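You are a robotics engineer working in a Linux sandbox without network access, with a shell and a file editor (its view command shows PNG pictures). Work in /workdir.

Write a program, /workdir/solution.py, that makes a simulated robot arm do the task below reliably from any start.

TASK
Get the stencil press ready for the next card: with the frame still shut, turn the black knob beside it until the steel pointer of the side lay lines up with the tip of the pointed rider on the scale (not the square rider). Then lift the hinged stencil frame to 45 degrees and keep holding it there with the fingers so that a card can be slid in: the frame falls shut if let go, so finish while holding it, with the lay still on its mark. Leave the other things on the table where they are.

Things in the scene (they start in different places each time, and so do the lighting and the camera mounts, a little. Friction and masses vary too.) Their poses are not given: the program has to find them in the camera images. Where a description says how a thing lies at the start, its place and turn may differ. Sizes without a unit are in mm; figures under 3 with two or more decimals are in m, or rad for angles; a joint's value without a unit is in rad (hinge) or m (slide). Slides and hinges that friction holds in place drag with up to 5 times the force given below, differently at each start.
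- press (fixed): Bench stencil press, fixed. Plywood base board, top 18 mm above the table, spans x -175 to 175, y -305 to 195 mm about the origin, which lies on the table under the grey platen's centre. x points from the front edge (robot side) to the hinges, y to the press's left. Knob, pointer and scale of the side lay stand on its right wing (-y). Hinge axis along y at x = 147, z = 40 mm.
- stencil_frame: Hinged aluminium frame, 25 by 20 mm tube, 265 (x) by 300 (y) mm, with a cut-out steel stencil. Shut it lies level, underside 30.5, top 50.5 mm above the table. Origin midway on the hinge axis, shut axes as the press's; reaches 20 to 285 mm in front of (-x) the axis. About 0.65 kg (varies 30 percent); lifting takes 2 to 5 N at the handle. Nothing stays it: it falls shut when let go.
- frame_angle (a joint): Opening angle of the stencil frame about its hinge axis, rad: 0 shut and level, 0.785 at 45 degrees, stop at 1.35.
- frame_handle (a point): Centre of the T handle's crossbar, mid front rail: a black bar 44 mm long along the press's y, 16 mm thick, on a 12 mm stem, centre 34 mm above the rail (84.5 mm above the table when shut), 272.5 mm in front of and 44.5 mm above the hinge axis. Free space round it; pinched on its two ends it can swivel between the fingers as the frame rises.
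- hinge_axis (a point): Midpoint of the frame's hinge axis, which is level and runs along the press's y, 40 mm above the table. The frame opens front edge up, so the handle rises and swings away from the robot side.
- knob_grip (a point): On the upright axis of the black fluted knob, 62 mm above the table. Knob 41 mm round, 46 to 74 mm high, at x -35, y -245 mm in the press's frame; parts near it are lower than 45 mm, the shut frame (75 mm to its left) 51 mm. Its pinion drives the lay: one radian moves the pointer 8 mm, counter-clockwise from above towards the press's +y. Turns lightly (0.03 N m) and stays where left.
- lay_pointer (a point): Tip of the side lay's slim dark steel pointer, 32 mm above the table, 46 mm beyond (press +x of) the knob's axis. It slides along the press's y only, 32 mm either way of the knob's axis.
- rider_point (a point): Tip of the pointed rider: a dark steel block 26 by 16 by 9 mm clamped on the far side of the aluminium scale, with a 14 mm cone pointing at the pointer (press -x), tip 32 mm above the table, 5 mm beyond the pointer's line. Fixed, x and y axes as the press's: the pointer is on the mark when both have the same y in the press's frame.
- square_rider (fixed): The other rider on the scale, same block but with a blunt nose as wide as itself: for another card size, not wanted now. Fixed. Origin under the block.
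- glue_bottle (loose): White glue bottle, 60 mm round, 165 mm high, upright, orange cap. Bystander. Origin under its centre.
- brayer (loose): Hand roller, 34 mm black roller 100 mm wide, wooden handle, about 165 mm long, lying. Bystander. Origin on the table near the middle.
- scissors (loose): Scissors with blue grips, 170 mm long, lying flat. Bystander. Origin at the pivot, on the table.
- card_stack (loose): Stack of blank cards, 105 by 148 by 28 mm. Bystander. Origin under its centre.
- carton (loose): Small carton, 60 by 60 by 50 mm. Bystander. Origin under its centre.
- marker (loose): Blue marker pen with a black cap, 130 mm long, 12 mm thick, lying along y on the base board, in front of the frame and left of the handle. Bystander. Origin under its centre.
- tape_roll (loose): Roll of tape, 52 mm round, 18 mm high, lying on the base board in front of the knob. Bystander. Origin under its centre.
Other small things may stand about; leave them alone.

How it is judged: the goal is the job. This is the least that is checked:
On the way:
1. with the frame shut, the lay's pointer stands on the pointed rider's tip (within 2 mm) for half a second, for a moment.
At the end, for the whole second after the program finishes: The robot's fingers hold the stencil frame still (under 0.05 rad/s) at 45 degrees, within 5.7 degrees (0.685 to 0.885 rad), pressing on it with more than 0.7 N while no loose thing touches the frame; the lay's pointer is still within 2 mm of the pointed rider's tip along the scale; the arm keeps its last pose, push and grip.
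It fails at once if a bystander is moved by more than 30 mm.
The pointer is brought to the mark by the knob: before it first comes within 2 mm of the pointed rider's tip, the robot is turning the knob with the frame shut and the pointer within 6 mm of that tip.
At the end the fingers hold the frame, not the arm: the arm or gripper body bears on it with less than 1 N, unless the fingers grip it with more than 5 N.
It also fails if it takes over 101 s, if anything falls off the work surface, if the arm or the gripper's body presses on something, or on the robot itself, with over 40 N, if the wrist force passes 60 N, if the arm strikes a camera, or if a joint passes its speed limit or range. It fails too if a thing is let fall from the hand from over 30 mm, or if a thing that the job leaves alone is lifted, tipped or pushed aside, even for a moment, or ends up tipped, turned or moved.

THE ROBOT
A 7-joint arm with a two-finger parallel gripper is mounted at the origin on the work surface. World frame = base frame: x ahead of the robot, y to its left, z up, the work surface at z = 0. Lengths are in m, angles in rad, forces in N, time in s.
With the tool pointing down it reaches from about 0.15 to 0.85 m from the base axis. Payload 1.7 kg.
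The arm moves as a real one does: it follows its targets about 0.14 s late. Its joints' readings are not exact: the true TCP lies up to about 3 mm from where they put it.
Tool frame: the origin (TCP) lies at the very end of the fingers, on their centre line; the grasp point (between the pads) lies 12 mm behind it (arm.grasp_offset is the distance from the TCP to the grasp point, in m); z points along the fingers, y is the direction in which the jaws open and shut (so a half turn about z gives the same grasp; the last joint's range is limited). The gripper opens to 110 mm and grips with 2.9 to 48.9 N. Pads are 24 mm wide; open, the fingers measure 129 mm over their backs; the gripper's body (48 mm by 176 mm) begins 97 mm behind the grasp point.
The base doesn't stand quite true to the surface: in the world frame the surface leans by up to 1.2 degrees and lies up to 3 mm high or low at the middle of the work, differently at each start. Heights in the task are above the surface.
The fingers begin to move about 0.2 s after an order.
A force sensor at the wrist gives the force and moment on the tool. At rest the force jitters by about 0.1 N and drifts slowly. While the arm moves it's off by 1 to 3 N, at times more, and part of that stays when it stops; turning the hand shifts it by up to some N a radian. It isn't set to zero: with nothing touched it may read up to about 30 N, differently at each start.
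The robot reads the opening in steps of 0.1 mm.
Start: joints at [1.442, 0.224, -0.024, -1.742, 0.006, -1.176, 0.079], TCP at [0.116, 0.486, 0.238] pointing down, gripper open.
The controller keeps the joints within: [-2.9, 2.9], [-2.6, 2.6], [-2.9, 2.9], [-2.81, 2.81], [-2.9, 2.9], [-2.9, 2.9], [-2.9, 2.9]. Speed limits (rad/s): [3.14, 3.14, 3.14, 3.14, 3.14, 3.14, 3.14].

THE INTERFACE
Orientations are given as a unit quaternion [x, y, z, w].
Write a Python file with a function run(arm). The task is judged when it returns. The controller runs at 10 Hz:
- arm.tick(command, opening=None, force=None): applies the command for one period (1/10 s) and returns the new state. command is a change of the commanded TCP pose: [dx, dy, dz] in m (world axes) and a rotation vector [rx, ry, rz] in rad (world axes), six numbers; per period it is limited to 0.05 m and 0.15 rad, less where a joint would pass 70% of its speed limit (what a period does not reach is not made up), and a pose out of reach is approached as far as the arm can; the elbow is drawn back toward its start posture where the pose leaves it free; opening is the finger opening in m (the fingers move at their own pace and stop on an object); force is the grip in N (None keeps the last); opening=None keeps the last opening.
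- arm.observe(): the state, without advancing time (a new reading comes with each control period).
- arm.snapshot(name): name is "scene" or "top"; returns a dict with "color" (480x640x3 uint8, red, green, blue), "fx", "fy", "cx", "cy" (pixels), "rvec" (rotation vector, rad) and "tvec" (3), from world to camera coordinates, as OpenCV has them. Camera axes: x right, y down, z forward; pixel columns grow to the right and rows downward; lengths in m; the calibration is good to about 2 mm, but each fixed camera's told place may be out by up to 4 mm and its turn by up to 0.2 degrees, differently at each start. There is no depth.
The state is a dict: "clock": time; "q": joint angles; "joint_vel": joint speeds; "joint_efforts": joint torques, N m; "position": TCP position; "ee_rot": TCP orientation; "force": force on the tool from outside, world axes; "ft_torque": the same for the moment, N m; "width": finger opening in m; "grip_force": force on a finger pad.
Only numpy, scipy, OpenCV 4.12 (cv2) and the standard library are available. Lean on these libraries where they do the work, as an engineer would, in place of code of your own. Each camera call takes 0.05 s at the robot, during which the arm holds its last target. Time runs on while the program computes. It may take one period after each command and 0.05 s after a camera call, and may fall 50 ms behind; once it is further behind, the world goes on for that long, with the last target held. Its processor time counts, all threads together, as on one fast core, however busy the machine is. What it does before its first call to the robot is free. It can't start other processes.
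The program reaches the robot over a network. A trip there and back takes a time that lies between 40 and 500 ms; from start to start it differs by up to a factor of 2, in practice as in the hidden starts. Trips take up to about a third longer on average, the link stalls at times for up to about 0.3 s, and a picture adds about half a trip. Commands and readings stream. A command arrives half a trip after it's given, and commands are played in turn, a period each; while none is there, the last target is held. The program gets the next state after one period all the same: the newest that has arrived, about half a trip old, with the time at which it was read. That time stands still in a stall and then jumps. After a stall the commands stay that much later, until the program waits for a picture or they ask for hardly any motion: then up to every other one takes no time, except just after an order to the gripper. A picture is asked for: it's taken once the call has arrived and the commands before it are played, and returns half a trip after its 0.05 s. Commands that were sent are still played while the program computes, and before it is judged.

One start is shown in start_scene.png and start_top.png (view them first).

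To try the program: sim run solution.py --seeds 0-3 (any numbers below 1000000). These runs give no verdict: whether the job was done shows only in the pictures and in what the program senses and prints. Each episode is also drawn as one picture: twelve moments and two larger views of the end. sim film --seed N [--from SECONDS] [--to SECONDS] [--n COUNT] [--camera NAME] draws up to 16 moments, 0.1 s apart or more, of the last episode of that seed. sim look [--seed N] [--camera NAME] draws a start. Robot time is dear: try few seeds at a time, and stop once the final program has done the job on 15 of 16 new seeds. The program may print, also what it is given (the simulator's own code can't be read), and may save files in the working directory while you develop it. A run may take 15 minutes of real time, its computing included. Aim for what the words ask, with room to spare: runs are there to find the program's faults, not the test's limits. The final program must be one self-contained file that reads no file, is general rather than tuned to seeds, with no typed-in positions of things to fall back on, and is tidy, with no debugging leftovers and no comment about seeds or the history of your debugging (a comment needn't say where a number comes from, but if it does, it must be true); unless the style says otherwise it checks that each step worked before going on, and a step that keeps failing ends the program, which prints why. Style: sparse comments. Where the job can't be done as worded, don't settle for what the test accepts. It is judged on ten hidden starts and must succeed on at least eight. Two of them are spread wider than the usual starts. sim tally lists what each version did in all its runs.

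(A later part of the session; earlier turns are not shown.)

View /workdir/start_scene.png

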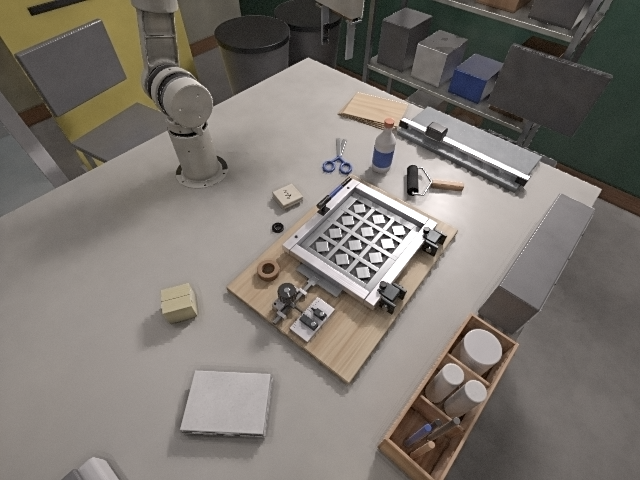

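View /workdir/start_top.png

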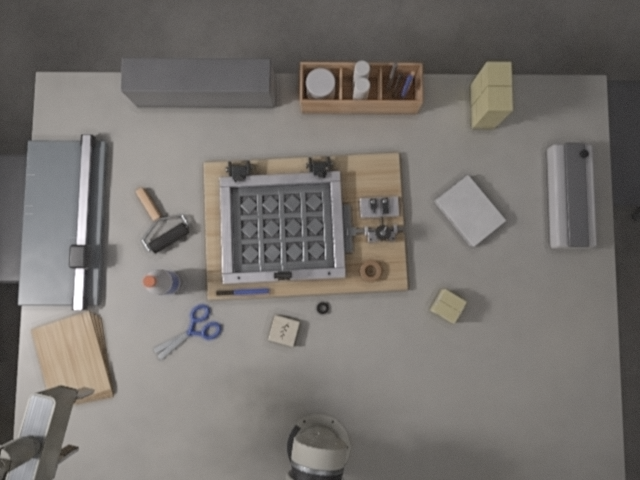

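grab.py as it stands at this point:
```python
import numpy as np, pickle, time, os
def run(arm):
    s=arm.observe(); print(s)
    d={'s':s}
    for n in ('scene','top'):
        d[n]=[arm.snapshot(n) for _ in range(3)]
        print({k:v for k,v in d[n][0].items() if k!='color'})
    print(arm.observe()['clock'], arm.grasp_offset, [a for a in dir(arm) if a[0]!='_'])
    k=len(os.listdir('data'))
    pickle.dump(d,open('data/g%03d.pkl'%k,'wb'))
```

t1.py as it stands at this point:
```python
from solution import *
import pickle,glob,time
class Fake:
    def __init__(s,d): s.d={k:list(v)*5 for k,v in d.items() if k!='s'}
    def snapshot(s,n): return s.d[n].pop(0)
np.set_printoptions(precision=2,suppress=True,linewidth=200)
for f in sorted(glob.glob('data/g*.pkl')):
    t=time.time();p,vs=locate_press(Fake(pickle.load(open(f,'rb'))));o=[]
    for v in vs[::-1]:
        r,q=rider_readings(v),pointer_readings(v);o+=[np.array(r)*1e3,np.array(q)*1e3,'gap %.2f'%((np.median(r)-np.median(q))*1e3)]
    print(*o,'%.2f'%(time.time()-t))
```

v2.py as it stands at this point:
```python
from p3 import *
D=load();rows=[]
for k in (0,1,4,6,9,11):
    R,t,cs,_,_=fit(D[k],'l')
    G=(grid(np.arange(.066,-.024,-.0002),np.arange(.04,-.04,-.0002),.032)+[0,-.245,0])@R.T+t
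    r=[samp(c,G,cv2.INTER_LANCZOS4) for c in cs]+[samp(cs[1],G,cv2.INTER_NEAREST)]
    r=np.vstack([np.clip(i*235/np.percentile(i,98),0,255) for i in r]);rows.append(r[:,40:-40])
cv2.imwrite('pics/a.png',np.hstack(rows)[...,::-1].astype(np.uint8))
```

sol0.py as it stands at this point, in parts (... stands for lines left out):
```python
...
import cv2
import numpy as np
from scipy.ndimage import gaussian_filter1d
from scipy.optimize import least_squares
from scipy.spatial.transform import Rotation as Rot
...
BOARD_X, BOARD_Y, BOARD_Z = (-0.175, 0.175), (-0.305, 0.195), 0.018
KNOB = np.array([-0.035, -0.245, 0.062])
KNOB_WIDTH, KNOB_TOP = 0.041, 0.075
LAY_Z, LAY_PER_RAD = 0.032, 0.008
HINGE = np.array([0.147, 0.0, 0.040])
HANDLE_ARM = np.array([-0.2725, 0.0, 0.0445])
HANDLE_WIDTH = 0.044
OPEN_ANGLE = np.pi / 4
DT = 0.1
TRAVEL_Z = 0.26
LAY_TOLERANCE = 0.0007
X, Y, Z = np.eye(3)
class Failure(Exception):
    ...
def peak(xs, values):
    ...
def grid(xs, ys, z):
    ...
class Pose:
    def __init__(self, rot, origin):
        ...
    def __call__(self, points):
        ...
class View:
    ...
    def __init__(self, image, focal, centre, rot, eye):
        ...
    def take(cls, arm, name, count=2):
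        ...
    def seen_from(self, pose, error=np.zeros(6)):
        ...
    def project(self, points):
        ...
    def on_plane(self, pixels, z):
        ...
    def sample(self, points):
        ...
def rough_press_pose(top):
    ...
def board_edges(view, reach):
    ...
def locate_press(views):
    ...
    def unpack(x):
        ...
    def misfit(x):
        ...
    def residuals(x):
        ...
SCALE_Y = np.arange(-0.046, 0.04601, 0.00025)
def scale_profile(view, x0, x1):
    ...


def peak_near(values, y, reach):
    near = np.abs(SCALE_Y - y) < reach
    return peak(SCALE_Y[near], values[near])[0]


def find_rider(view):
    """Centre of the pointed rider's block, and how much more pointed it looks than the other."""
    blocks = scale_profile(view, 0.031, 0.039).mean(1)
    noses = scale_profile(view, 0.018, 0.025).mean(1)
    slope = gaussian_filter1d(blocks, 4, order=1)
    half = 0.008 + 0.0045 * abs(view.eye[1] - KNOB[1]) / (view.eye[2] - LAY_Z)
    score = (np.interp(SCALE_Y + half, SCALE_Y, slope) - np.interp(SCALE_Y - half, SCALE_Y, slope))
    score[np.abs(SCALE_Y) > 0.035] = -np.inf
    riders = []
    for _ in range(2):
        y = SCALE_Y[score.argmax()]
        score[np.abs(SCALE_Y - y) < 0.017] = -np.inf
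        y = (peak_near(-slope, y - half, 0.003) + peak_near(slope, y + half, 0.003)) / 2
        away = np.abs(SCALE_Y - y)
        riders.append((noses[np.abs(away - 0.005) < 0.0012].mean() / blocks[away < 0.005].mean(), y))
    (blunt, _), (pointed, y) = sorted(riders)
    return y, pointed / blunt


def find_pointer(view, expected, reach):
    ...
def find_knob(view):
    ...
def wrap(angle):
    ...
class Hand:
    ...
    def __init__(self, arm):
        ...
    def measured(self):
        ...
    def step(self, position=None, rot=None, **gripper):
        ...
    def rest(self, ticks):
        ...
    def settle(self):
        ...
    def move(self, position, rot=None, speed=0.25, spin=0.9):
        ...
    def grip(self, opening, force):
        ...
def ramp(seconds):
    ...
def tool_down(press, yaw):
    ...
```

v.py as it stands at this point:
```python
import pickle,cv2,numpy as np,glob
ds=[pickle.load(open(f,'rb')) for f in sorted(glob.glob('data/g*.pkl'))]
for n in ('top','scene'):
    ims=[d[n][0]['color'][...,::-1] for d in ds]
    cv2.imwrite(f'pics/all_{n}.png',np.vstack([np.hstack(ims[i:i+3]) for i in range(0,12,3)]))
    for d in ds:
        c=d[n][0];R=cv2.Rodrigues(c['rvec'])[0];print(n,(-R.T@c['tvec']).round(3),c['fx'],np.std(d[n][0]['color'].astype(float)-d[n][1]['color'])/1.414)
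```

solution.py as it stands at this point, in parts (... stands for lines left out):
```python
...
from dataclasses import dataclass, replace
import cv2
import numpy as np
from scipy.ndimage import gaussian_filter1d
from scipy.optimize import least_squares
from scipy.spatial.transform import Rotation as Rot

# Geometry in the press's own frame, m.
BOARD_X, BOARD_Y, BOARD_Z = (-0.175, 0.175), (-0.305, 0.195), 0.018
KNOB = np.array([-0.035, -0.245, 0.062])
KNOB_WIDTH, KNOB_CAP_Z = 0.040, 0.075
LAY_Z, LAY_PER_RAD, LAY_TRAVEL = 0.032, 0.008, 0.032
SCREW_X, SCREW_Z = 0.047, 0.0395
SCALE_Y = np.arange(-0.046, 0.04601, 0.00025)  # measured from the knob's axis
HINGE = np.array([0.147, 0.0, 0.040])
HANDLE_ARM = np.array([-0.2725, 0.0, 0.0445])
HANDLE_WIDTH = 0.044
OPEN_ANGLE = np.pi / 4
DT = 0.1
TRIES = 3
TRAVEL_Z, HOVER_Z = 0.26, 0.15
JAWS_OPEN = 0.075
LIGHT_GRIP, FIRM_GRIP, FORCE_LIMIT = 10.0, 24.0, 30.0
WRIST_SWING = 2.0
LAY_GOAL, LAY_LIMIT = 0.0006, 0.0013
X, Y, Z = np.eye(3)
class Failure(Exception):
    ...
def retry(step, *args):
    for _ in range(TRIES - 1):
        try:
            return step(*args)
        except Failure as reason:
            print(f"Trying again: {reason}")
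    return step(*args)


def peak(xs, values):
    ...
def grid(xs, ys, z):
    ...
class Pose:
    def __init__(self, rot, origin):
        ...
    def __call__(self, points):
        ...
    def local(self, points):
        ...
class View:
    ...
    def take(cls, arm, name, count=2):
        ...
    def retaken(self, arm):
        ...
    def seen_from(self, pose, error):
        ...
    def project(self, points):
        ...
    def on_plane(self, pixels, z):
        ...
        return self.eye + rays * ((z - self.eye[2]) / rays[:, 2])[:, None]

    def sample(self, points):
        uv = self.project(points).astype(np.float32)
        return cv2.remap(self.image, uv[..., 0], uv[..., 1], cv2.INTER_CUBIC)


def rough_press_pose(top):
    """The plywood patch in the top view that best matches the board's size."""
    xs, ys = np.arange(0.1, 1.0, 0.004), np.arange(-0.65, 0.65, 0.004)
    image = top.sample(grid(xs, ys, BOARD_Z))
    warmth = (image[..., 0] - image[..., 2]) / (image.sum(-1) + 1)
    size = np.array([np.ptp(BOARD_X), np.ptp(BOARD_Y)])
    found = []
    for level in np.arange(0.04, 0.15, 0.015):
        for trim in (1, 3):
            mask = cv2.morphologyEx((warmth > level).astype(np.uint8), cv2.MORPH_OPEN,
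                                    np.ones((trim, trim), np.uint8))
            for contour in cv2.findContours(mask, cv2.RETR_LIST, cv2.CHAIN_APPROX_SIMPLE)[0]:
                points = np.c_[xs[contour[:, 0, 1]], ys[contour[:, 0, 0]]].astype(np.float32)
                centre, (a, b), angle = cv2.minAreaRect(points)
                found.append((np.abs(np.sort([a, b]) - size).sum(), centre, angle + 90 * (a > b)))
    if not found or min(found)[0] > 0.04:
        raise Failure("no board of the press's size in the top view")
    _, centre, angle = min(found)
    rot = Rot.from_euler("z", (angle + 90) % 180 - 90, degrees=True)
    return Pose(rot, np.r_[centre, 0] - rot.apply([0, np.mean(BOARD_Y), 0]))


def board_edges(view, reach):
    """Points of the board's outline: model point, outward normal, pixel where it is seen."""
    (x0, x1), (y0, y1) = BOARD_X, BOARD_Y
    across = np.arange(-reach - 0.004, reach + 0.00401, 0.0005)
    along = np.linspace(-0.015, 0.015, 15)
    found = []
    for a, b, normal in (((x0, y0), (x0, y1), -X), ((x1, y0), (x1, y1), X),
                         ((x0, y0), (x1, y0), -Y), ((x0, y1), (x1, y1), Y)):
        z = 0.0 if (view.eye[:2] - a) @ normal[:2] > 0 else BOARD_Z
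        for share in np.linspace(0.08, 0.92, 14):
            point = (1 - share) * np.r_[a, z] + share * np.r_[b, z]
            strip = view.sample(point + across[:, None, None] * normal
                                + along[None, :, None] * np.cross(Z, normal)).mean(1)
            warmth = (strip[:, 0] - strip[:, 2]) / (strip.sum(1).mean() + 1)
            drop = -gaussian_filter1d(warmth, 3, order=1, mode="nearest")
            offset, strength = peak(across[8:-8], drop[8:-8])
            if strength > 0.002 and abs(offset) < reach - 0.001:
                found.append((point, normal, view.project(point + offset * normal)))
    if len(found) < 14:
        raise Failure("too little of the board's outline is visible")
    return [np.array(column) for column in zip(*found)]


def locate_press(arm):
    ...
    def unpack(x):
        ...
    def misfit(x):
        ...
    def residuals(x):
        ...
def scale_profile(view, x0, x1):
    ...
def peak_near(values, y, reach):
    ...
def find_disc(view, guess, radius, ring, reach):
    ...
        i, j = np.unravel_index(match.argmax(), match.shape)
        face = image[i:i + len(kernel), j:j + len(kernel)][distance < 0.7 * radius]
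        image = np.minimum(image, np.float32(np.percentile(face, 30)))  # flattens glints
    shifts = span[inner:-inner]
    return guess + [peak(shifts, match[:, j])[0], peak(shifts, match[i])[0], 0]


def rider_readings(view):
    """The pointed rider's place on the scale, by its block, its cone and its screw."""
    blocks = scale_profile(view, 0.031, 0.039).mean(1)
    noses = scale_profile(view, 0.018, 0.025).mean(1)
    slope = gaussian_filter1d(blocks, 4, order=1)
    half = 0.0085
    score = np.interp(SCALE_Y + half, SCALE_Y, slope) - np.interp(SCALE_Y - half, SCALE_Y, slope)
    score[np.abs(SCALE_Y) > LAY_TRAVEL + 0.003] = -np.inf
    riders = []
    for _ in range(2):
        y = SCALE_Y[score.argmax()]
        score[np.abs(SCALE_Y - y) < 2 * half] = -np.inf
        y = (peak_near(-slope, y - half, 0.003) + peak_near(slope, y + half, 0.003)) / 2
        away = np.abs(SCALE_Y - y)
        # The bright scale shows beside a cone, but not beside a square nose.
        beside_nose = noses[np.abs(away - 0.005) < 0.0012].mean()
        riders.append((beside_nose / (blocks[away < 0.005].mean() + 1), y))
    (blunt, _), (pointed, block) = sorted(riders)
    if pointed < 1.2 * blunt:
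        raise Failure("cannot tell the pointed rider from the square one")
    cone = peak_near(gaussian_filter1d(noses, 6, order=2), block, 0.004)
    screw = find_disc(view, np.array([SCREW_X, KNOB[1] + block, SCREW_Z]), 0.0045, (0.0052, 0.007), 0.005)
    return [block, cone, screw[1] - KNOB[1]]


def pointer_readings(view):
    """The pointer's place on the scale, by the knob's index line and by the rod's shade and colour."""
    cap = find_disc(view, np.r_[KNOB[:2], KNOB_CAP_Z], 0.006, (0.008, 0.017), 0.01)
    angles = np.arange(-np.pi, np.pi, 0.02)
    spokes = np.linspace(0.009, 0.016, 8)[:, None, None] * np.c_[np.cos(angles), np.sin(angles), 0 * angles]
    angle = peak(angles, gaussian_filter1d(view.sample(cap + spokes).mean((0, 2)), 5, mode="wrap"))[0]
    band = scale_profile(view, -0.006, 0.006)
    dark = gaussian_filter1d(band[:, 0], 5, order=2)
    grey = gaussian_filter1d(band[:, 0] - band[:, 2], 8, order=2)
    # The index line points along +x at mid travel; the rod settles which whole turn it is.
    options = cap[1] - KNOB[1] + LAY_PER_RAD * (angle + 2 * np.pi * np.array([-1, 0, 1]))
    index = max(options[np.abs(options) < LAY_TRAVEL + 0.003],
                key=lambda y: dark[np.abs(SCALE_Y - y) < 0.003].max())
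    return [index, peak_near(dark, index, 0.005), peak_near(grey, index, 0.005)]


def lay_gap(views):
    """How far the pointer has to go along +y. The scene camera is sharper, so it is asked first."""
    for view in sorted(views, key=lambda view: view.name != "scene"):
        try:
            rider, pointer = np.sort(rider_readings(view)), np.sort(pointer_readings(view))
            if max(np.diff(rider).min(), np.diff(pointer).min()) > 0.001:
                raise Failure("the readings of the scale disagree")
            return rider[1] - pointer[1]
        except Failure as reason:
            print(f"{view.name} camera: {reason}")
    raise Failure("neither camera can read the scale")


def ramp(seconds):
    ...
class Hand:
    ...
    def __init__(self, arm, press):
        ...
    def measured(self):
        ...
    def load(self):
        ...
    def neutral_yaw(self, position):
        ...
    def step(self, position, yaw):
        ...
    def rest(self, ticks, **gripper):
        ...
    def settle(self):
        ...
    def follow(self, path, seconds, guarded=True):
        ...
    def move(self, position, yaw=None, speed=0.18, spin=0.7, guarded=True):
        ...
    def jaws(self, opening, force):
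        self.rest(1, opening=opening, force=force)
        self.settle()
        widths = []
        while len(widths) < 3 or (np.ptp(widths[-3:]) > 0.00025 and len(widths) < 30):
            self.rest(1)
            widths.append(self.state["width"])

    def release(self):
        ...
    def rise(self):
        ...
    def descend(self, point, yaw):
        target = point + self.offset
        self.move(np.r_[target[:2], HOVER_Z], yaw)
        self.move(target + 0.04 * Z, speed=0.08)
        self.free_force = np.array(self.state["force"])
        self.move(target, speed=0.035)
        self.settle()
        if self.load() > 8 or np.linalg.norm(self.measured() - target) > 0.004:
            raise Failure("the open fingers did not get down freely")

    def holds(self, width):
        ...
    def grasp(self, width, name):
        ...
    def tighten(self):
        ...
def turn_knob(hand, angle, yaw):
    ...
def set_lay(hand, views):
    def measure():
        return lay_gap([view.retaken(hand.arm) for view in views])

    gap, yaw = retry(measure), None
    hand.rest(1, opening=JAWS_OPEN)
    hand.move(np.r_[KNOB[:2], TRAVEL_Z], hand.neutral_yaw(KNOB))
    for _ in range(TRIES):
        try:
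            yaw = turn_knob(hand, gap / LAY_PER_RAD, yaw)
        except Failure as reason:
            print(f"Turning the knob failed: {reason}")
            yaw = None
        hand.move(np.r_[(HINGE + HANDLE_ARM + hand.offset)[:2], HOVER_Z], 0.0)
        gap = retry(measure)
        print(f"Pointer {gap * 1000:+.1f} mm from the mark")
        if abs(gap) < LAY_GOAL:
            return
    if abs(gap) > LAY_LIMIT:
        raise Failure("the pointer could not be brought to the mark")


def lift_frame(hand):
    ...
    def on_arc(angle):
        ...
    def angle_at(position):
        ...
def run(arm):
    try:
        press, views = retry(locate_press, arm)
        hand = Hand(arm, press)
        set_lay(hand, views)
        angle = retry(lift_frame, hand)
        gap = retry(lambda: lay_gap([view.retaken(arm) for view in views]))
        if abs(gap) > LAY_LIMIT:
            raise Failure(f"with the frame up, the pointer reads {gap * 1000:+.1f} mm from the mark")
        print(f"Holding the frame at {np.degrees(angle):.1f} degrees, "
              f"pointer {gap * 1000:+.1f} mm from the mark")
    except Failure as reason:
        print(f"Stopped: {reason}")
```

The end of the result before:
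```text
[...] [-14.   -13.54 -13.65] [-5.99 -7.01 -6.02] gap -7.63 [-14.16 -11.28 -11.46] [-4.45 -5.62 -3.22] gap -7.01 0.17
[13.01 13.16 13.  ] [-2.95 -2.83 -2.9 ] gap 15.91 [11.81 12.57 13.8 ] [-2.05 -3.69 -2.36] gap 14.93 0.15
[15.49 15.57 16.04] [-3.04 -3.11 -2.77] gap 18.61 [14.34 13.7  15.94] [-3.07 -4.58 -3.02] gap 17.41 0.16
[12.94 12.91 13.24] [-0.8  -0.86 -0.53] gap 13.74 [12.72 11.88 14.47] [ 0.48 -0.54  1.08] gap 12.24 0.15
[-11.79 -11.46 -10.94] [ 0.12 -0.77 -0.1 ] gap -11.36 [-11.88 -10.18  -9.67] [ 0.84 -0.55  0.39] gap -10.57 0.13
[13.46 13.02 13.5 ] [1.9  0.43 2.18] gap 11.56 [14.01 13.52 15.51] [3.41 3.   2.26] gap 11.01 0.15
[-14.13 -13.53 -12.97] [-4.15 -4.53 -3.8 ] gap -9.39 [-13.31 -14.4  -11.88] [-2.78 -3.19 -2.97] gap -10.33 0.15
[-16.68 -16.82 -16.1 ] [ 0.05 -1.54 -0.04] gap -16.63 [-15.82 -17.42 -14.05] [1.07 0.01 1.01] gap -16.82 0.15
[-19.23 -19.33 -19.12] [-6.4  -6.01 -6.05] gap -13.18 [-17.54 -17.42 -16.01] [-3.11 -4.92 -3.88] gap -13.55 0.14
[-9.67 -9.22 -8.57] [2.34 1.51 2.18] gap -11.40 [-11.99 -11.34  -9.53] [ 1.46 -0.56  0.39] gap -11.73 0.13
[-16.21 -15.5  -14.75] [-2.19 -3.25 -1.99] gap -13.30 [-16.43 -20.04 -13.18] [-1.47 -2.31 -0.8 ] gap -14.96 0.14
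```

```bash
cd /workdir; sim run solution.py --seeds 20-23
```

```text
seed 20: ran (43.73 s, 0.13 s of it while the program computed)
  peaks (forces smoothed over 0.04 s; joint_speed as a share of its limit): {'wrist_N': 13.5, 'joint_speed': 0.36}
  printed:
    Pointer -0.4 mm from the mark
    Holding the frame at 45.3 degrees, pointer -0.4 mm from the mark
seed 21: ran (43.23 s, 0.09 s of it while the program computed)
  peaks (forces smoothed over 0.04 s; joint_speed as a share of its limit): {'wrist_N': 15.58, 'joint_speed': 0.41}
  printed:
    Pointer -0.3 mm from the mark
    Holding the frame at 45.0 degrees, pointer -0.4 mm from the mark
seed 22: ran (41.07 s, 0.12 s of it while the program computed)
  peaks (forces smoothed over 0.04 s; joint_speed as a share of its limit): {'wrist_N': 13.64, 'joint_speed': 0.49}
  printed:
    Pointer -0.3 mm from the mark
    Holding the frame at 45.0 degrees, pointer -0.4 mm from the mark
seed 23: ran (41.84 s, 0.12 s of it while the program computed)
  peaks (forces smoothed over 0.04 s; joint_speed as a share of its limit): {'wrist_N': 8.75, 'joint_speed': 0.48}
  printed:
    Pointer +0.2 mm from the mark
    Holding the frame at 45.3 degrees, pointer -0.0 mm from the mark
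seed 20 drawn, picture: /workdir/pics/film_17_20.png
seed 21 drawn, picture: /workdir/pics/film_17_21.png
seed 22 drawn, picture: /workdir/pics/film_17_22.png
seed 23 drawn, picture: /workdir/pics/film_17_23.png
4 run
```

View /workdir/pics/film_17_21.png

```bash
cd /workdir; sim tally; cat > mont.py <<'E'
import sys,cv2,numpy as np
fs=sys.argv[1:];ims=[]
for f in fs:
    im=cv2.imread(f)[675:,600:][60:400,170:490];im=cv2.resize(im,None,fx=1.5,fy=1.5,interpolation=cv2.INTER_CUBIC);cv2.putText(im,f.split('_')[-1],(5,20),0,.7,(0,255,255),2);ims.append(im)
while len(ims)%4: ims.append(ims[0]*0)
cv2.imwrite('pics/a.png',np.vstack([np.hstack(ims[i:i+4]) for i in range(0,len(ims),4)]))
E
python3 mont.py pics/film_17_*
```

View /workdir/pics/a.png

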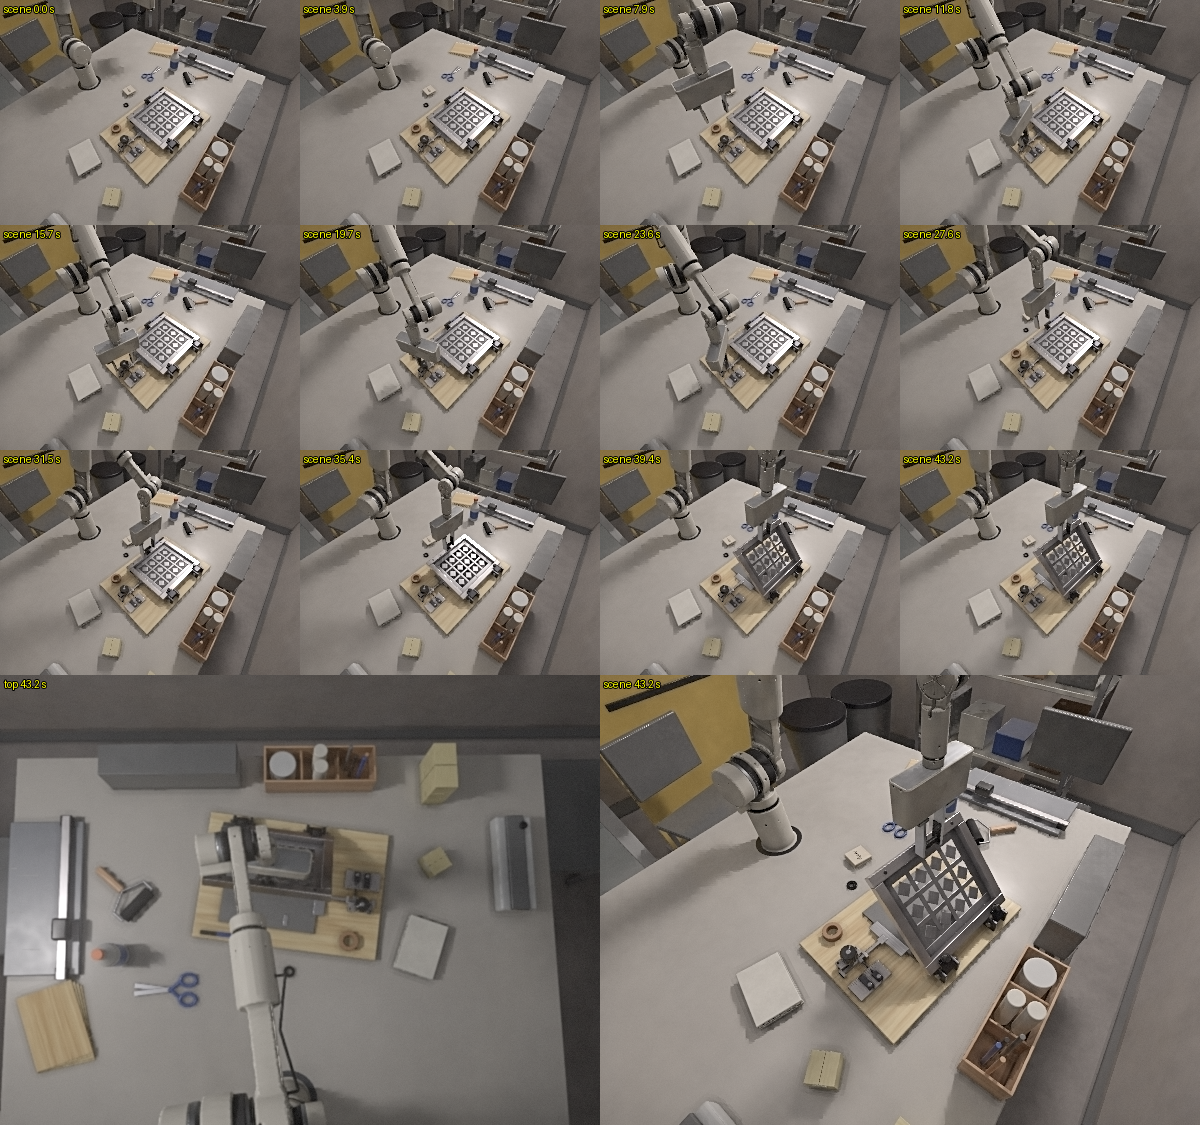

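```text
version 1, grab.py: 12 runs, on seeds 0-11; peak wrist force 0 N, highest fall 0 mm, largest shift of a thing to be left alone 0 mm
version 2, exp.py: 1 runs, on seeds 0; peak wrist force 11 N, highest fall 0 mm, largest shift of a thing to be left alone 0 mm
version 3, solution.py as it stands: 4 runs, on seeds 20-23; peak wrist force 16 N, highest fall 0 mm, largest shift of a thing to be left alone 0 mm
```

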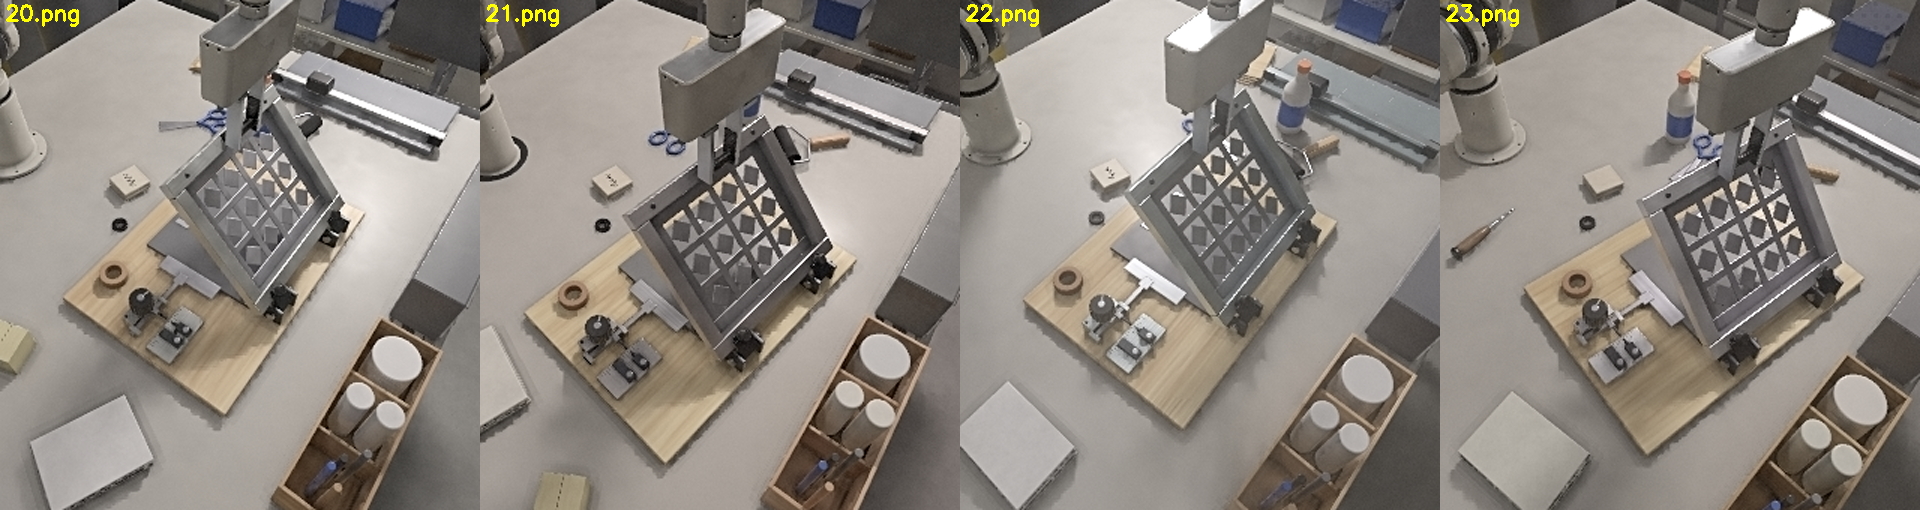

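```bash
cd /workdir; python3 - <<'E'
s=open('solution.py').read()
a=s.index("def rough_press_pose");b=s.index("def board_edges")
s=s[:a]+'''def inside(points, x_range, y_range, margin=0.0):
    x, y = points[..., 0], points[..., 1]
    return ((x > x_range[0] - margin) & (x < x_range[1] + margin)
            & (y > y_range[0] - margin) & (y < y_range[1] + margin))


def rough_press_pose(top):
    """Search the top view for the pattern of plywood round a grey frame on a grey table."""
    step, half = 0.005, 80
    xs, ys = np.arange(-0.2, 1.3, step), np.arange(-0.9, 0.9, step)
    image = top.sample(grid(xs, ys, BOARD_Z))
    warmth = np.clip((image[..., 0] - image[..., 2]) / (image.sum(-1) + 1), -0.05, 0.16)
    span = np.arange(-half, half + 1) * step
    found = []
    for yaw in np.radians(np.arange(-70, 71, 2)):
        rot = Rot.from_euler("z", yaw)
        points = grid(span, span, 0) @ rot.as_matrix()
        wood = inside(points, BOARD_X, BOARD_Y) & ~inside(points, FRAME_X, FRAME_Y)
        grey = inside(points, BOARD_X, BOARD_Y, 0.025) & ~wood
        kernel = (wood / wood.sum() - grey / grey.sum()).astype(np.float32)
        _, score, _, (j, i) = cv2.minMaxLoc(cv2.matchTemplate(warmth, kernel, cv2.TM_CCORR))
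        found.append((score, Pose(rot, [xs[i + half], ys[j + half], 0])))
    score, pose = max(found, key=lambda candidate: candidate[0])
    if score < 0.025:
        raise Failure("the press is not in the top view")
    return pose


'''+s[b:]
s=s.replace("KNOB = np.array","FRAME_X, FRAME_Y = (-0.138, 0.127), (-0.15, 0.15)\nKNOB = np.array",1)
s=s.replace('''        widths = []
        while len(widths) < 3 or (np.ptp(widths[-3:]) > 0.00025 and len(widths) < 30):
            self.rest(1)
            widths.append(self.state["width"])
''','''        widths = {}  # by clock, since a stalled link repeats its last reading
        for _ in range(30):
            self.rest(1)
            widths[self.state["clock"]] = self.state["width"]
            if len(widths) >= 3 and np.ptp(list(widths.values())[-3:]) < 0.00025:
                break
''').replace("self.load() > 8 or","self.load() > 10 or")
open('solution.py','w').write(s)
E
sim run grab.py --seeds 100-119 >/dev/null; python3 t1.py
cat solution.py > exp.py; cat >> exp.py <<'E'
_tk=turn_knob;_n=[0]
def turn_knob(hand,angle,yaw):
    _n[0]+=1
    r=_tk(hand,angle-(0.17*np.sign(angle) if _n[0]==1 else 0),yaw);print('offset',hand.offset,hand.state['clock']);return r
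E
sim run exp.py --seeds 24
```

```text
[-15.96 -15.35 -14.99] [-5.97 -6.87 -6.08] gap -9.27 [-14.12 -15.1  -13.17] [-4.8  -5.49 -4.42] gap -9.32 0.23
[-14.01 -13.55 -13.66] [-6.   -7.01 -6.03] gap -7.63 [-14.16 -11.28 -11.46] [-4.45 -5.61 -3.22] gap -7.00 0.23
[13.01 13.15 12.99] [-2.95 -2.83 -2.9 ] gap 15.91 [11.81 12.57 13.8 ] [-2.05 -3.69 -2.36] gap 14.93 0.23
[15.5  15.58 16.04] [-3.03 -3.1  -2.77] gap 18.62 [14.34 13.7  15.93] [-3.07 -4.58 -3.01] gap 17.41 0.25
[12.94 12.91 13.24] [-0.8  -0.86 -0.53] gap 13.74 [12.72 11.88 14.47] [ 0.47 -0.54  1.08] gap 12.24 0.24
[-11.79 -11.46 -10.93] [ 0.11 -0.78 -0.11] gap -11.36 [-11.88 -10.18  -9.67] [ 0.84 -0.55  0.39] gap -10.57 0.23
[13.45 13.02 13.5 ] [1.9  0.43 2.18] gap 11.56 [14.01 13.52 15.51] [3.41 3.   2.26] gap 11.01 0.23
[-14.13 -13.53 -12.97] [-4.15 -4.53 -3.8 ] gap -9.38 [-13.3  -14.4  -11.87] [-2.77 -3.19 -2.95] gap -10.35 0.23
[-16.68 -16.82 -16.1 ] [ 0.04 -1.55 -0.05] gap -16.63 [-15.8  -17.42 -14.04] [1.08 0.01 1.01] gap -16.81 0.23
[-19.23 -19.33 -19.12] [-6.4  -6.01 -6.05] gap -13.18 [-17.54 -17.42 -16.01] [-3.12 -4.92 -3.89] gap -13.53 0.22
[-9.67 -9.22 -8.57] [2.33 1.51 2.18] gap -11.40 [-11.99 -11.33  -9.53] [ 1.47 -0.56  0.4 ] gap -11.73 0.22
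[-16.18 -15.47 -14.71] [-2.16 -3.21 -1.95] gap -13.31 [-16.43 -20.04 -13.19] [-1.48 -2.32 -0.82] gap -14.95 0.22
[17.53 17.66 17.8 ] [2.6  1.45 2.21] gap 15.46 [16.01 16.44 17.9 ] [2.91 1.59 1.98] gap 14.45 0.23
[12.19 11.67 12.15] [-3.44 -3.97 -3.36] gap 15.59 [12.55 12.21 14.1 ] [-1.34 -1.8  -2.34] gap 14.35 0.24
[-14.61 -14.4  -13.72] [0.52 0.33 1.  ] gap -14.92 [-15.23 -11.38 -11.34] [3.16 1.45 3.11] gap -14.50 0.23
[14.74 14.5  15.36] [-1.31 -2.56 -1.1 ] gap 16.05 [14.06 13.3  15.92] [-1.76 -2.08 -1.63] gap 15.81 0.22
[-14.38 -13.91 -13.86] [-0.49 -1.43 -0.41] gap -13.42 [-13.25 -13.67 -11.74] [1.01 0.01 0.55] gap -13.80 0.24
[-16.98 -17.09 -16.74] [-6.81 -6.5  -5.68] gap -10.48 [-15.98 -15.9  -14.85] [-4.38 -5.24 -5.19] gap -10.71 0.25
[-15.98 -14.75 -14.33] [ 0.96 -0.24  0.88] gap -15.64 [-12.88 -14.39 -11.64] [3.02 1.84 2.19] gap -15.07 0.22
[-16.57 -16.41 -15.97] [-2.63 -3.48 -2.21] gap -13.78 [-16.26 -17.98 -14.84] [-1.91 -2.71 -2.58] gap -13.68 0.24
[11.23 11.16 11.55] [1.01 0.49 1.19] gap 10.21 [10.86  9.15 11.17] [ 0.83 -0.49  0.37] gap 10.49 0.23
[11.33 11.1  11.35] [-0.38 -0.8  -0.45] gap 11.78 [11.86 11.74 12.47] [ 0.86 -1.01  0.08] gap 11.77 0.26
[-16.74 -16.62 -16.28] [-2.2  -2.89 -2.09] gap -14.42 [-18.03 -18.74 -16.74] [-2.06 -3.51 -3.28] gap -14.74 0.22
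[10.25 10.13 10.91] [1.44 0.37 1.22] gap 9.03 [10.33  8.09 12.25] [2.14 0.75 2.49] gap 8.19 0.23
[13.2  13.34 13.51] [-5.17 -5.56 -5.02] gap 18.51 [13.77 10.81 14.68] [-3.97 -5.99 -4.42] gap 18.19 0.24
[-16.67 -16.   -15.23] [3.42 1.5  3.39] gap -19.40 [-14.98 -17.07 -12.89] [4.51 3.36 3.74] gap -18.72 0.24
[13.9  13.57 14.4 ] [-6.21 -6.54 -6.12] gap 20.12 [13.86 15.13 16.53] [-3.95 -5.87 -4.04] gap 19.17 0.23
[ 9.73  9.52 10.12] [-4.31 -5.16 -4.36] gap 14.10 [10.59 10.65 12.7 ] [-2.39 -3.99 -2.05] gap 13.03 0.23
[-13.35 -13.19 -12.95] [-1.11 -1.69 -1.21] gap -11.99 [-14.66 -13.45 -12.51] [-1.   -2.58 -2.45] gap -11.00 0.27
[-18.46 -17.44 -16.68] [-3.08 -3.29 -2.74] gap -14.36 [-16.41 -19.18 -15.16] [-1.97 -2.7  -1.97] gap -14.44 0.24
[ 9.58  9.25 10.1 ] [2.18 1.35 2.36] gap 7.40 [10.44  6.99 11.36] [3.13 2.22 3.12] gap 7.32 0.24
[14.49 14.24 14.58] [2.29 1.1  2.4 ] gap 12.21 [15.55 13.12 16.53] [3.8  3.41 3.58] gap 11.97 0.24
seed 24: ran (51.19 s, 0.19 s of it while the program computed)
  peaks (forces smoothed over 0.04 s; joint_speed as a share of its limit): {'wrist_N': 13.25, 'joint_speed': 0.31}
  printed:
    offset [ 0.00257696 -0.00267376  0.        ] 24.1167
    Pointer -1.3 mm from the mark
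    offset [ 0.00255729 -0.00268813  0.        ] 35.0
    Pointer -0.1 mm from the mark
    Holding the frame at 45.2 degrees, pointer -0.0 mm from the mark
seed 24 drawn, picture: /workdir/pics/film_38_24.png
1 run
```

```bash
cd /workdir; sed -i 's/np.diff(pointer).min()) > 0.001:/np.diff(pointer).min()) > 0.0014:/' solution.py; sim run solution.py --seeds 5000-5007 | grep -v '^  printed'
```

```text
seed 5000: ran (41.84 s, 0.2 s of it while the program computed)
  peaks (forces smoothed over 0.04 s; joint_speed as a share of its limit): {'wrist_N': 13.29, 'joint_speed': 0.3}
    Pointer -0.1 mm from the mark
    Holding the frame at 45.1 degrees, pointer +0.1 mm from the mark
seed 5001: ran (40.04 s, 0.18 s of it while the program computed)
  peaks (forces smoothed over 0.04 s; joint_speed as a share of its limit): {'wrist_N': 9.55, 'joint_speed': 0.37}
    Pointer -0.5 mm from the mark
    Holding the frame at 45.4 degrees, pointer -0.2 mm from the mark
seed 5002: ran (40.8 s, 0.23 s of it while the program computed)
  peaks (forces smoothed over 0.04 s; joint_speed as a share of its limit): {'wrist_N': 8.32, 'joint_speed': 0.34}
    Pointer -0.2 mm from the mark
    Holding the frame at 45.3 degrees, pointer -0.5 mm from the mark
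seed 5003: ran (56.23 s, 0.2 s of it while the program computed)
  peaks (forces smoothed over 0.04 s; joint_speed as a share of its limit): {'wrist_N': 14.37, 'joint_speed': 0.42}
    Pointer +1.2 mm from the mark
    Pointer -0.5 mm from the mark
    Holding the frame at 44.8 degrees, pointer -1.2 mm from the mark
seed 5004: ran (43.81 s, 0.19 s of it while the program computed)
  peaks (forces smoothed over 0.04 s; joint_speed as a share of its limit): {'wrist_N': 8.86, 'joint_speed': 0.3}
    Pointer -0.0 mm from the mark
    Holding the frame at 45.3 degrees, pointer +0.2 mm from the mark
seed 5005: ran (40.18 s, 0.23 s of it while the program computed)
  peaks (forces smoothed over 0.04 s; joint_speed as a share of its limit): {'wrist_N': 13.05, 'joint_speed': 0.32}
    Pointer -0.5 mm from the mark
    Holding the frame at 45.0 degrees, pointer -0.8 mm from the mark
seed 5006: ran (40.74 s, 0.21 s of it while the program computed)
  peaks (forces smoothed over 0.04 s; joint_speed as a share of its limit): {'wrist_N': 9.04, 'joint_speed': 0.45}
    Pointer -0.5 mm from the mark
    Holding the frame at 45.3 degrees, pointer -0.6 mm from the mark
seed 5007: ran (42.65 s, 0.23 s of it while the program computed)
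  peaks (forces smoothed over 0.04 s; joint_speed as a share of its limit): {'wrist_N': 9.89, 'joint_speed': 0.3}
    Pointer +0.1 mm from the mark
    Holding the frame at 44.9 degrees, pointer +0.2 mm from the mark
seed 5000 drawn, picture: /workdir/pics/film_46_5000.png
seed 5001 drawn, picture: /workdir/pics/film_46_5001.png
seed 5002 drawn, picture: /workdir/pics/film_46_5002.png
seed 5003 drawn, picture: /workdir/pics/film_46_5003.png
seed 5004 drawn, picture: /workdir/pics/film_46_5004.png
seed 5005 drawn, picture: /workdir/pics/film_46_5005.png
seed 5006 drawn, picture: /workdir/pics/film_46_5006.png
seed 5007 drawn, picture: /workdir/pics/film_46_5007.png
8 run
```

```bash
cd /workdir; cat solution.py > exp.py; cat >> exp.py <<'E'
import pickle
_lg=lay_gap;_V=[]
def lay_gap(views):
    _V.append([dict(v.__dict__) for v in views]);pickle.dump(_V,open('data/v.pkl','wb'))
    for v in views[::-1]: print(v.name,(np.array(rider_readings(v))*1e3).round(2),(np.array(pointer_readings(v))*1e3).round(2))
    return _lg(views)
E
sim run exp.py --seeds 5003; cat > v4.py <<'E'
from solution import *
import pickle
V=pickle.load(open('data/v.pkl','rb'));cols=[]
for vs in V:
    G=grid(np.arange(.066,-.075,-.0002),np.arange(.04,-.04,-.0002)-.245,.032)
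    r=[View(**v).sample(G) for v in vs[::-1]];cols.append(np.vstack([np.clip(i*235/np.percentile(i,98),0,255) for i in r]))
cv2.imwrite('pics/a.png',np.hstack(cols)[...,::-1].astype(np.uint8))
E
python3 v4.py
```

View /workdir/pics/a.png

```text
seed 5003: ran (56.23 s, 0.2 s of it while the program computed)
  peaks (forces smoothed over 0.04 s; joint_speed as a share of its limit): {'wrist_N': 14.37, 'joint_speed': 0.42}
  printed:
    scene [14.4  14.18 14.76] [ 0.23 -0.94  0.25]
    top [14.31 13.49 15.61] [ 0.5  -0.16 -0.39]
    scene [14.49 14.2  14.82] [14.65 13.1  13.31]
    top [14.36 14.66 15.53] [15.09 14.12 13.31]
    Pointer +1.2 mm from the mark
    scene [14.5  14.22 14.82] [15.78 14.56 15.03]
    top [14.57 14.69 15.49] [16.24 15.19 15.34]
    Pointer -0.5 mm from the mark
    scene [14.49 14.22 14.71] [15.92 14.29 15.72]
    top [14.51 13.63 15.62] [16.45 15.18 15.89]
    Holding the frame at 44.8 degrees, pointer -1.2 mm from the mark
seed 5003 drawn, picture: /workdir/pics/film_47_5003.png
1 run
```

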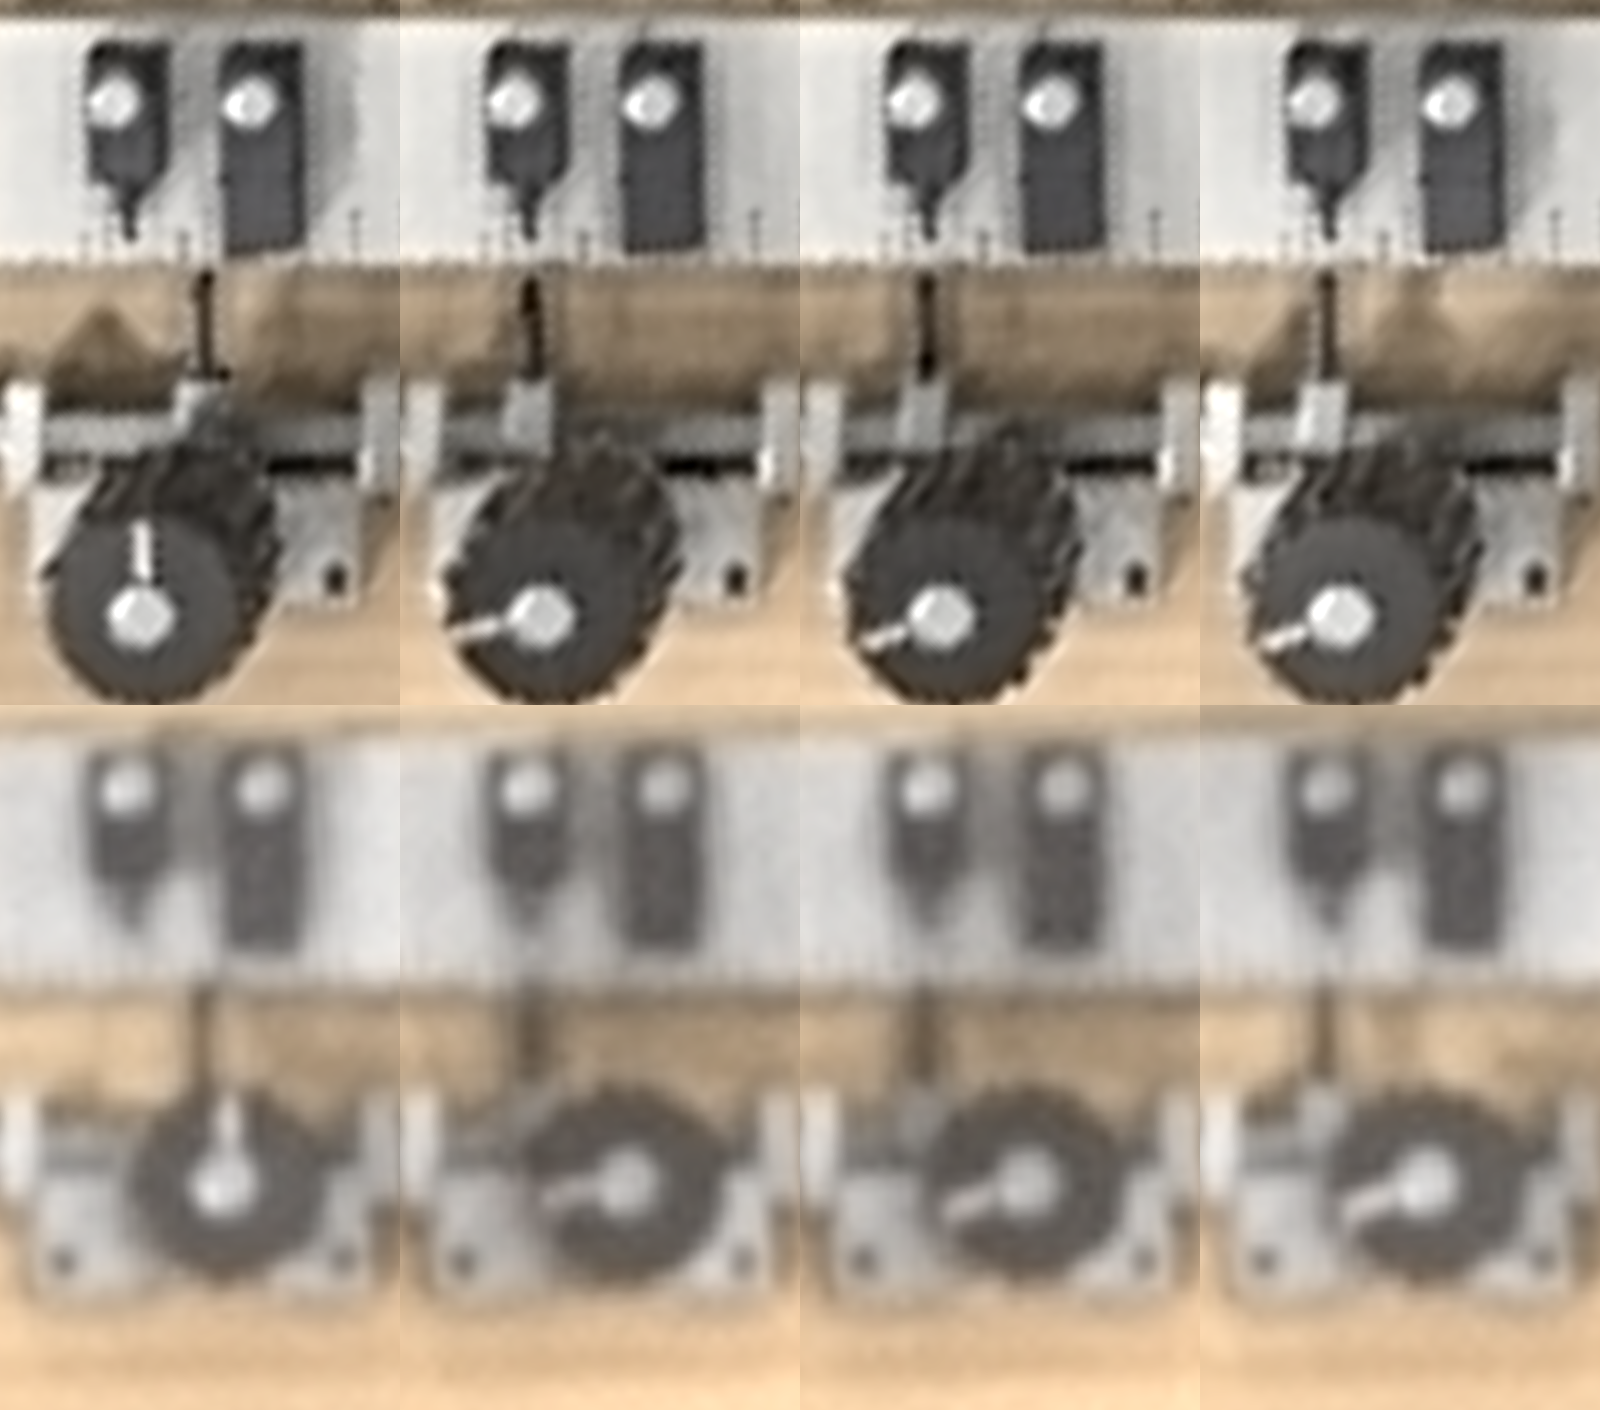

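```bash
cd /workdir; python3 - <<'E'
s=open('solution.py').read()
def rep(a,b):
    global s
    assert a in s,a
    s=s.replace(a,b)
rep('''def rider_readings(view):
    """The pointed rider's place on the scale, by its block, its cone and its screw."""''','''def find_rider(view):
    """The pointed rider's place on the scale: the median by its block, its cone and its screw."""''')
rep('''    return [block, cone, screw[1] - KNOB[1]]
''','''    readings = np.sort([block, cone, screw[1] - KNOB[1]])
    if np.diff(readings).min() > 0.0014:
        raise Failure("the readings of the rider disagree")
    return readings[1]
''')
rep('''def pointer_readings(view):
    """The pointer's place on the scale, by the knob's index line and by the rod's shade and colour."""''','''def find_pointer(view):
    """The pointer's place on the scale, read from the knob's index line and confirmed on the rod.

    Glints and shadows shift the thin rod's image by a millimetre or so, but hardly the line's.
    """''')
rep('''    return [index, peak_near(dark, index, 0.005), peak_near(grey, index, 0.005)]
''','''    if min(abs(peak_near(ridge, index, 0.008) - index) for ridge in (dark, grey)) > 0.002:
        raise Failure("the pointer is not where the knob's index line puts it")
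    return index
''')
a=s.index("            rider, pointer = np.sort");b=s.index("        except Failure as reason:\n            print(f\"{view.name}")
s=s[:a]+"            return find_rider(view) - find_pointer(view)\n"+s[b:]
rep('''def lay_gap(views):''','''def lay_gap(arm, views):''')
rep('''        try:
            return find_rider(view) - find_pointer(view)''','''        view = view.retaken(arm)
        try:
            return find_rider(view) - find_pointer(view)''')
rep('''    def measure():
        return lay_gap([view.retaken(hand.arm) for view in views])

    gap, yaw = retry(measure), None''','''    gap, yaw = retry(lay_gap, hand.arm, views), None''')
rep("gap = retry(measure)","gap = retry(lay_gap, hand.arm, views)")
rep("retry(lambda: lay_gap([view.retaken(arm) for view in views]))","retry(lay_gap, arm, views)")
open('solution.py','w').write(s)
E
cat > t2.py <<'E'
from solution import *
import pickle,glob
class Fake:
    def __init__(s,d): s.d={k:list(v)*5 for k,v in d.items() if k!='s'}
    def snapshot(s,n): return s.d[n].pop(0)
o=[]
for f in sorted(glob.glob('data/g*.pkl')):
    a=Fake(pickle.load(open(f,'rb')));p,vs=locate_press(a);o.append(round(float(lay_gap(a,vs))*1e3,1))
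print(o)
E
python3 t2.py && sim run solution.py --seeds 7000-7007 | grep -v '^  printed'
```

```text
[-9.4, -7.7, 16.0, 18.6, 13.8, -11.6, 11.5, -9.3, -16.7, -12.8, -11.6, -13.3, 15.0, 15.6, -14.9, 16.0, -13.4, -10.1, -15.7, -13.8, 10.2, 11.7, -14.4, 8.8, 18.5, -19.4, 20.1, 14.1, -12.0, -14.4, 7.5, 12.2]
seed 7000: ran (37.73 s, 0.22 s of it while the program computed)
  peaks (forces smoothed over 0.04 s; joint_speed as a share of its limit): {'wrist_N': 9.75, 'joint_speed': 0.3}
    Pointer -0.0 mm from the mark
    Holding the frame at 45.1 degrees, pointer -0.0 mm from the mark
seed 7001: ran (38.06 s, 0.23 s of it while the program computed)
  peaks (forces smoothed over 0.04 s; joint_speed as a share of its limit): {'wrist_N': 9.34, 'joint_speed': 0.32}
    Pointer -0.4 mm from the mark
    Holding the frame at 45.1 degrees, pointer -0.2 mm from the mark
seed 7002: ran (41.23 s, 0.21 s of it while the program computed)
  peaks (forces smoothed over 0.04 s; joint_speed as a share of its limit): {'wrist_N': 11.66, 'joint_speed': 0.36}
    Pointer -0.2 mm from the mark
    Holding the frame at 45.0 degrees, pointer -0.4 mm from the mark
seed 7003: ran (39.37 s, 0.17 s of it while the program computed)
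  peaks (forces smoothed over 0.04 s; joint_speed as a share of its limit): {'wrist_N': 12.8, 'joint_speed': 0.34}
    Pointer -0.5 mm from the mark
    Holding the frame at 45.3 degrees, pointer -0.2 mm from the mark
seed 7004: ran (41.79 s, 0.17 s of it while the program computed)
  peaks (forces smoothed over 0.04 s; joint_speed as a share of its limit): {'wrist_N': 12.78, 'joint_speed': 0.3}
    Pointer -0.0 mm from the mark
    Holding the frame at 45.3 degrees, pointer -0.4 mm from the mark
seed 7005: ran (39.93 s, 0.18 s of it while the program computed)
  peaks (forces smoothed over 0.04 s; joint_speed as a share of its limit): {'wrist_N': 8.43, 'joint_speed': 0.43}
    Pointer -0.3 mm from the mark
    Holding the frame at 45.3 degrees, pointer -0.5 mm from the mark
seed 7006: ran (39.63 s, 0.2 s of it while the program computed)
  peaks (forces smoothed over 0.04 s; joint_speed as a share of its limit): {'wrist_N': 12.22, 'joint_speed': 0.31}
    Pointer +0.1 mm from the mark
    Holding the frame at 45.0 degrees, pointer +0.5 mm from the mark
seed 7007: ran (42.5 s, 0.21 s of it while the program computed)
  peaks (forces smoothed over 0.04 s; joint_speed as a share of its limit): {'wrist_N': 15.43, 'joint_speed': 0.3}
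    Pointer +0.0 mm from the mark
    Holding the frame at 45.3 degrees, pointer -0.0 mm from the mark
seed 7000 drawn, picture: /workdir/pics/film_55_7000.png
seed 7001 drawn, picture: /workdir/pics/film_55_7001.png
seed 7002 drawn, picture: /workdir/pics/film_55_7002.png
seed 7003 drawn, picture: /workdir/pics/film_55_7003.png
seed 7004 drawn, picture: /workdir/pics/film_55_7004.png
seed 7005 drawn, picture: /workdir/pics/film_55_7005.png
seed 7006 drawn, picture: /workdir/pics/film_55_7006.png
seed 7007 drawn, picture: /workdir/pics/film_55_7007.png
8 run
```

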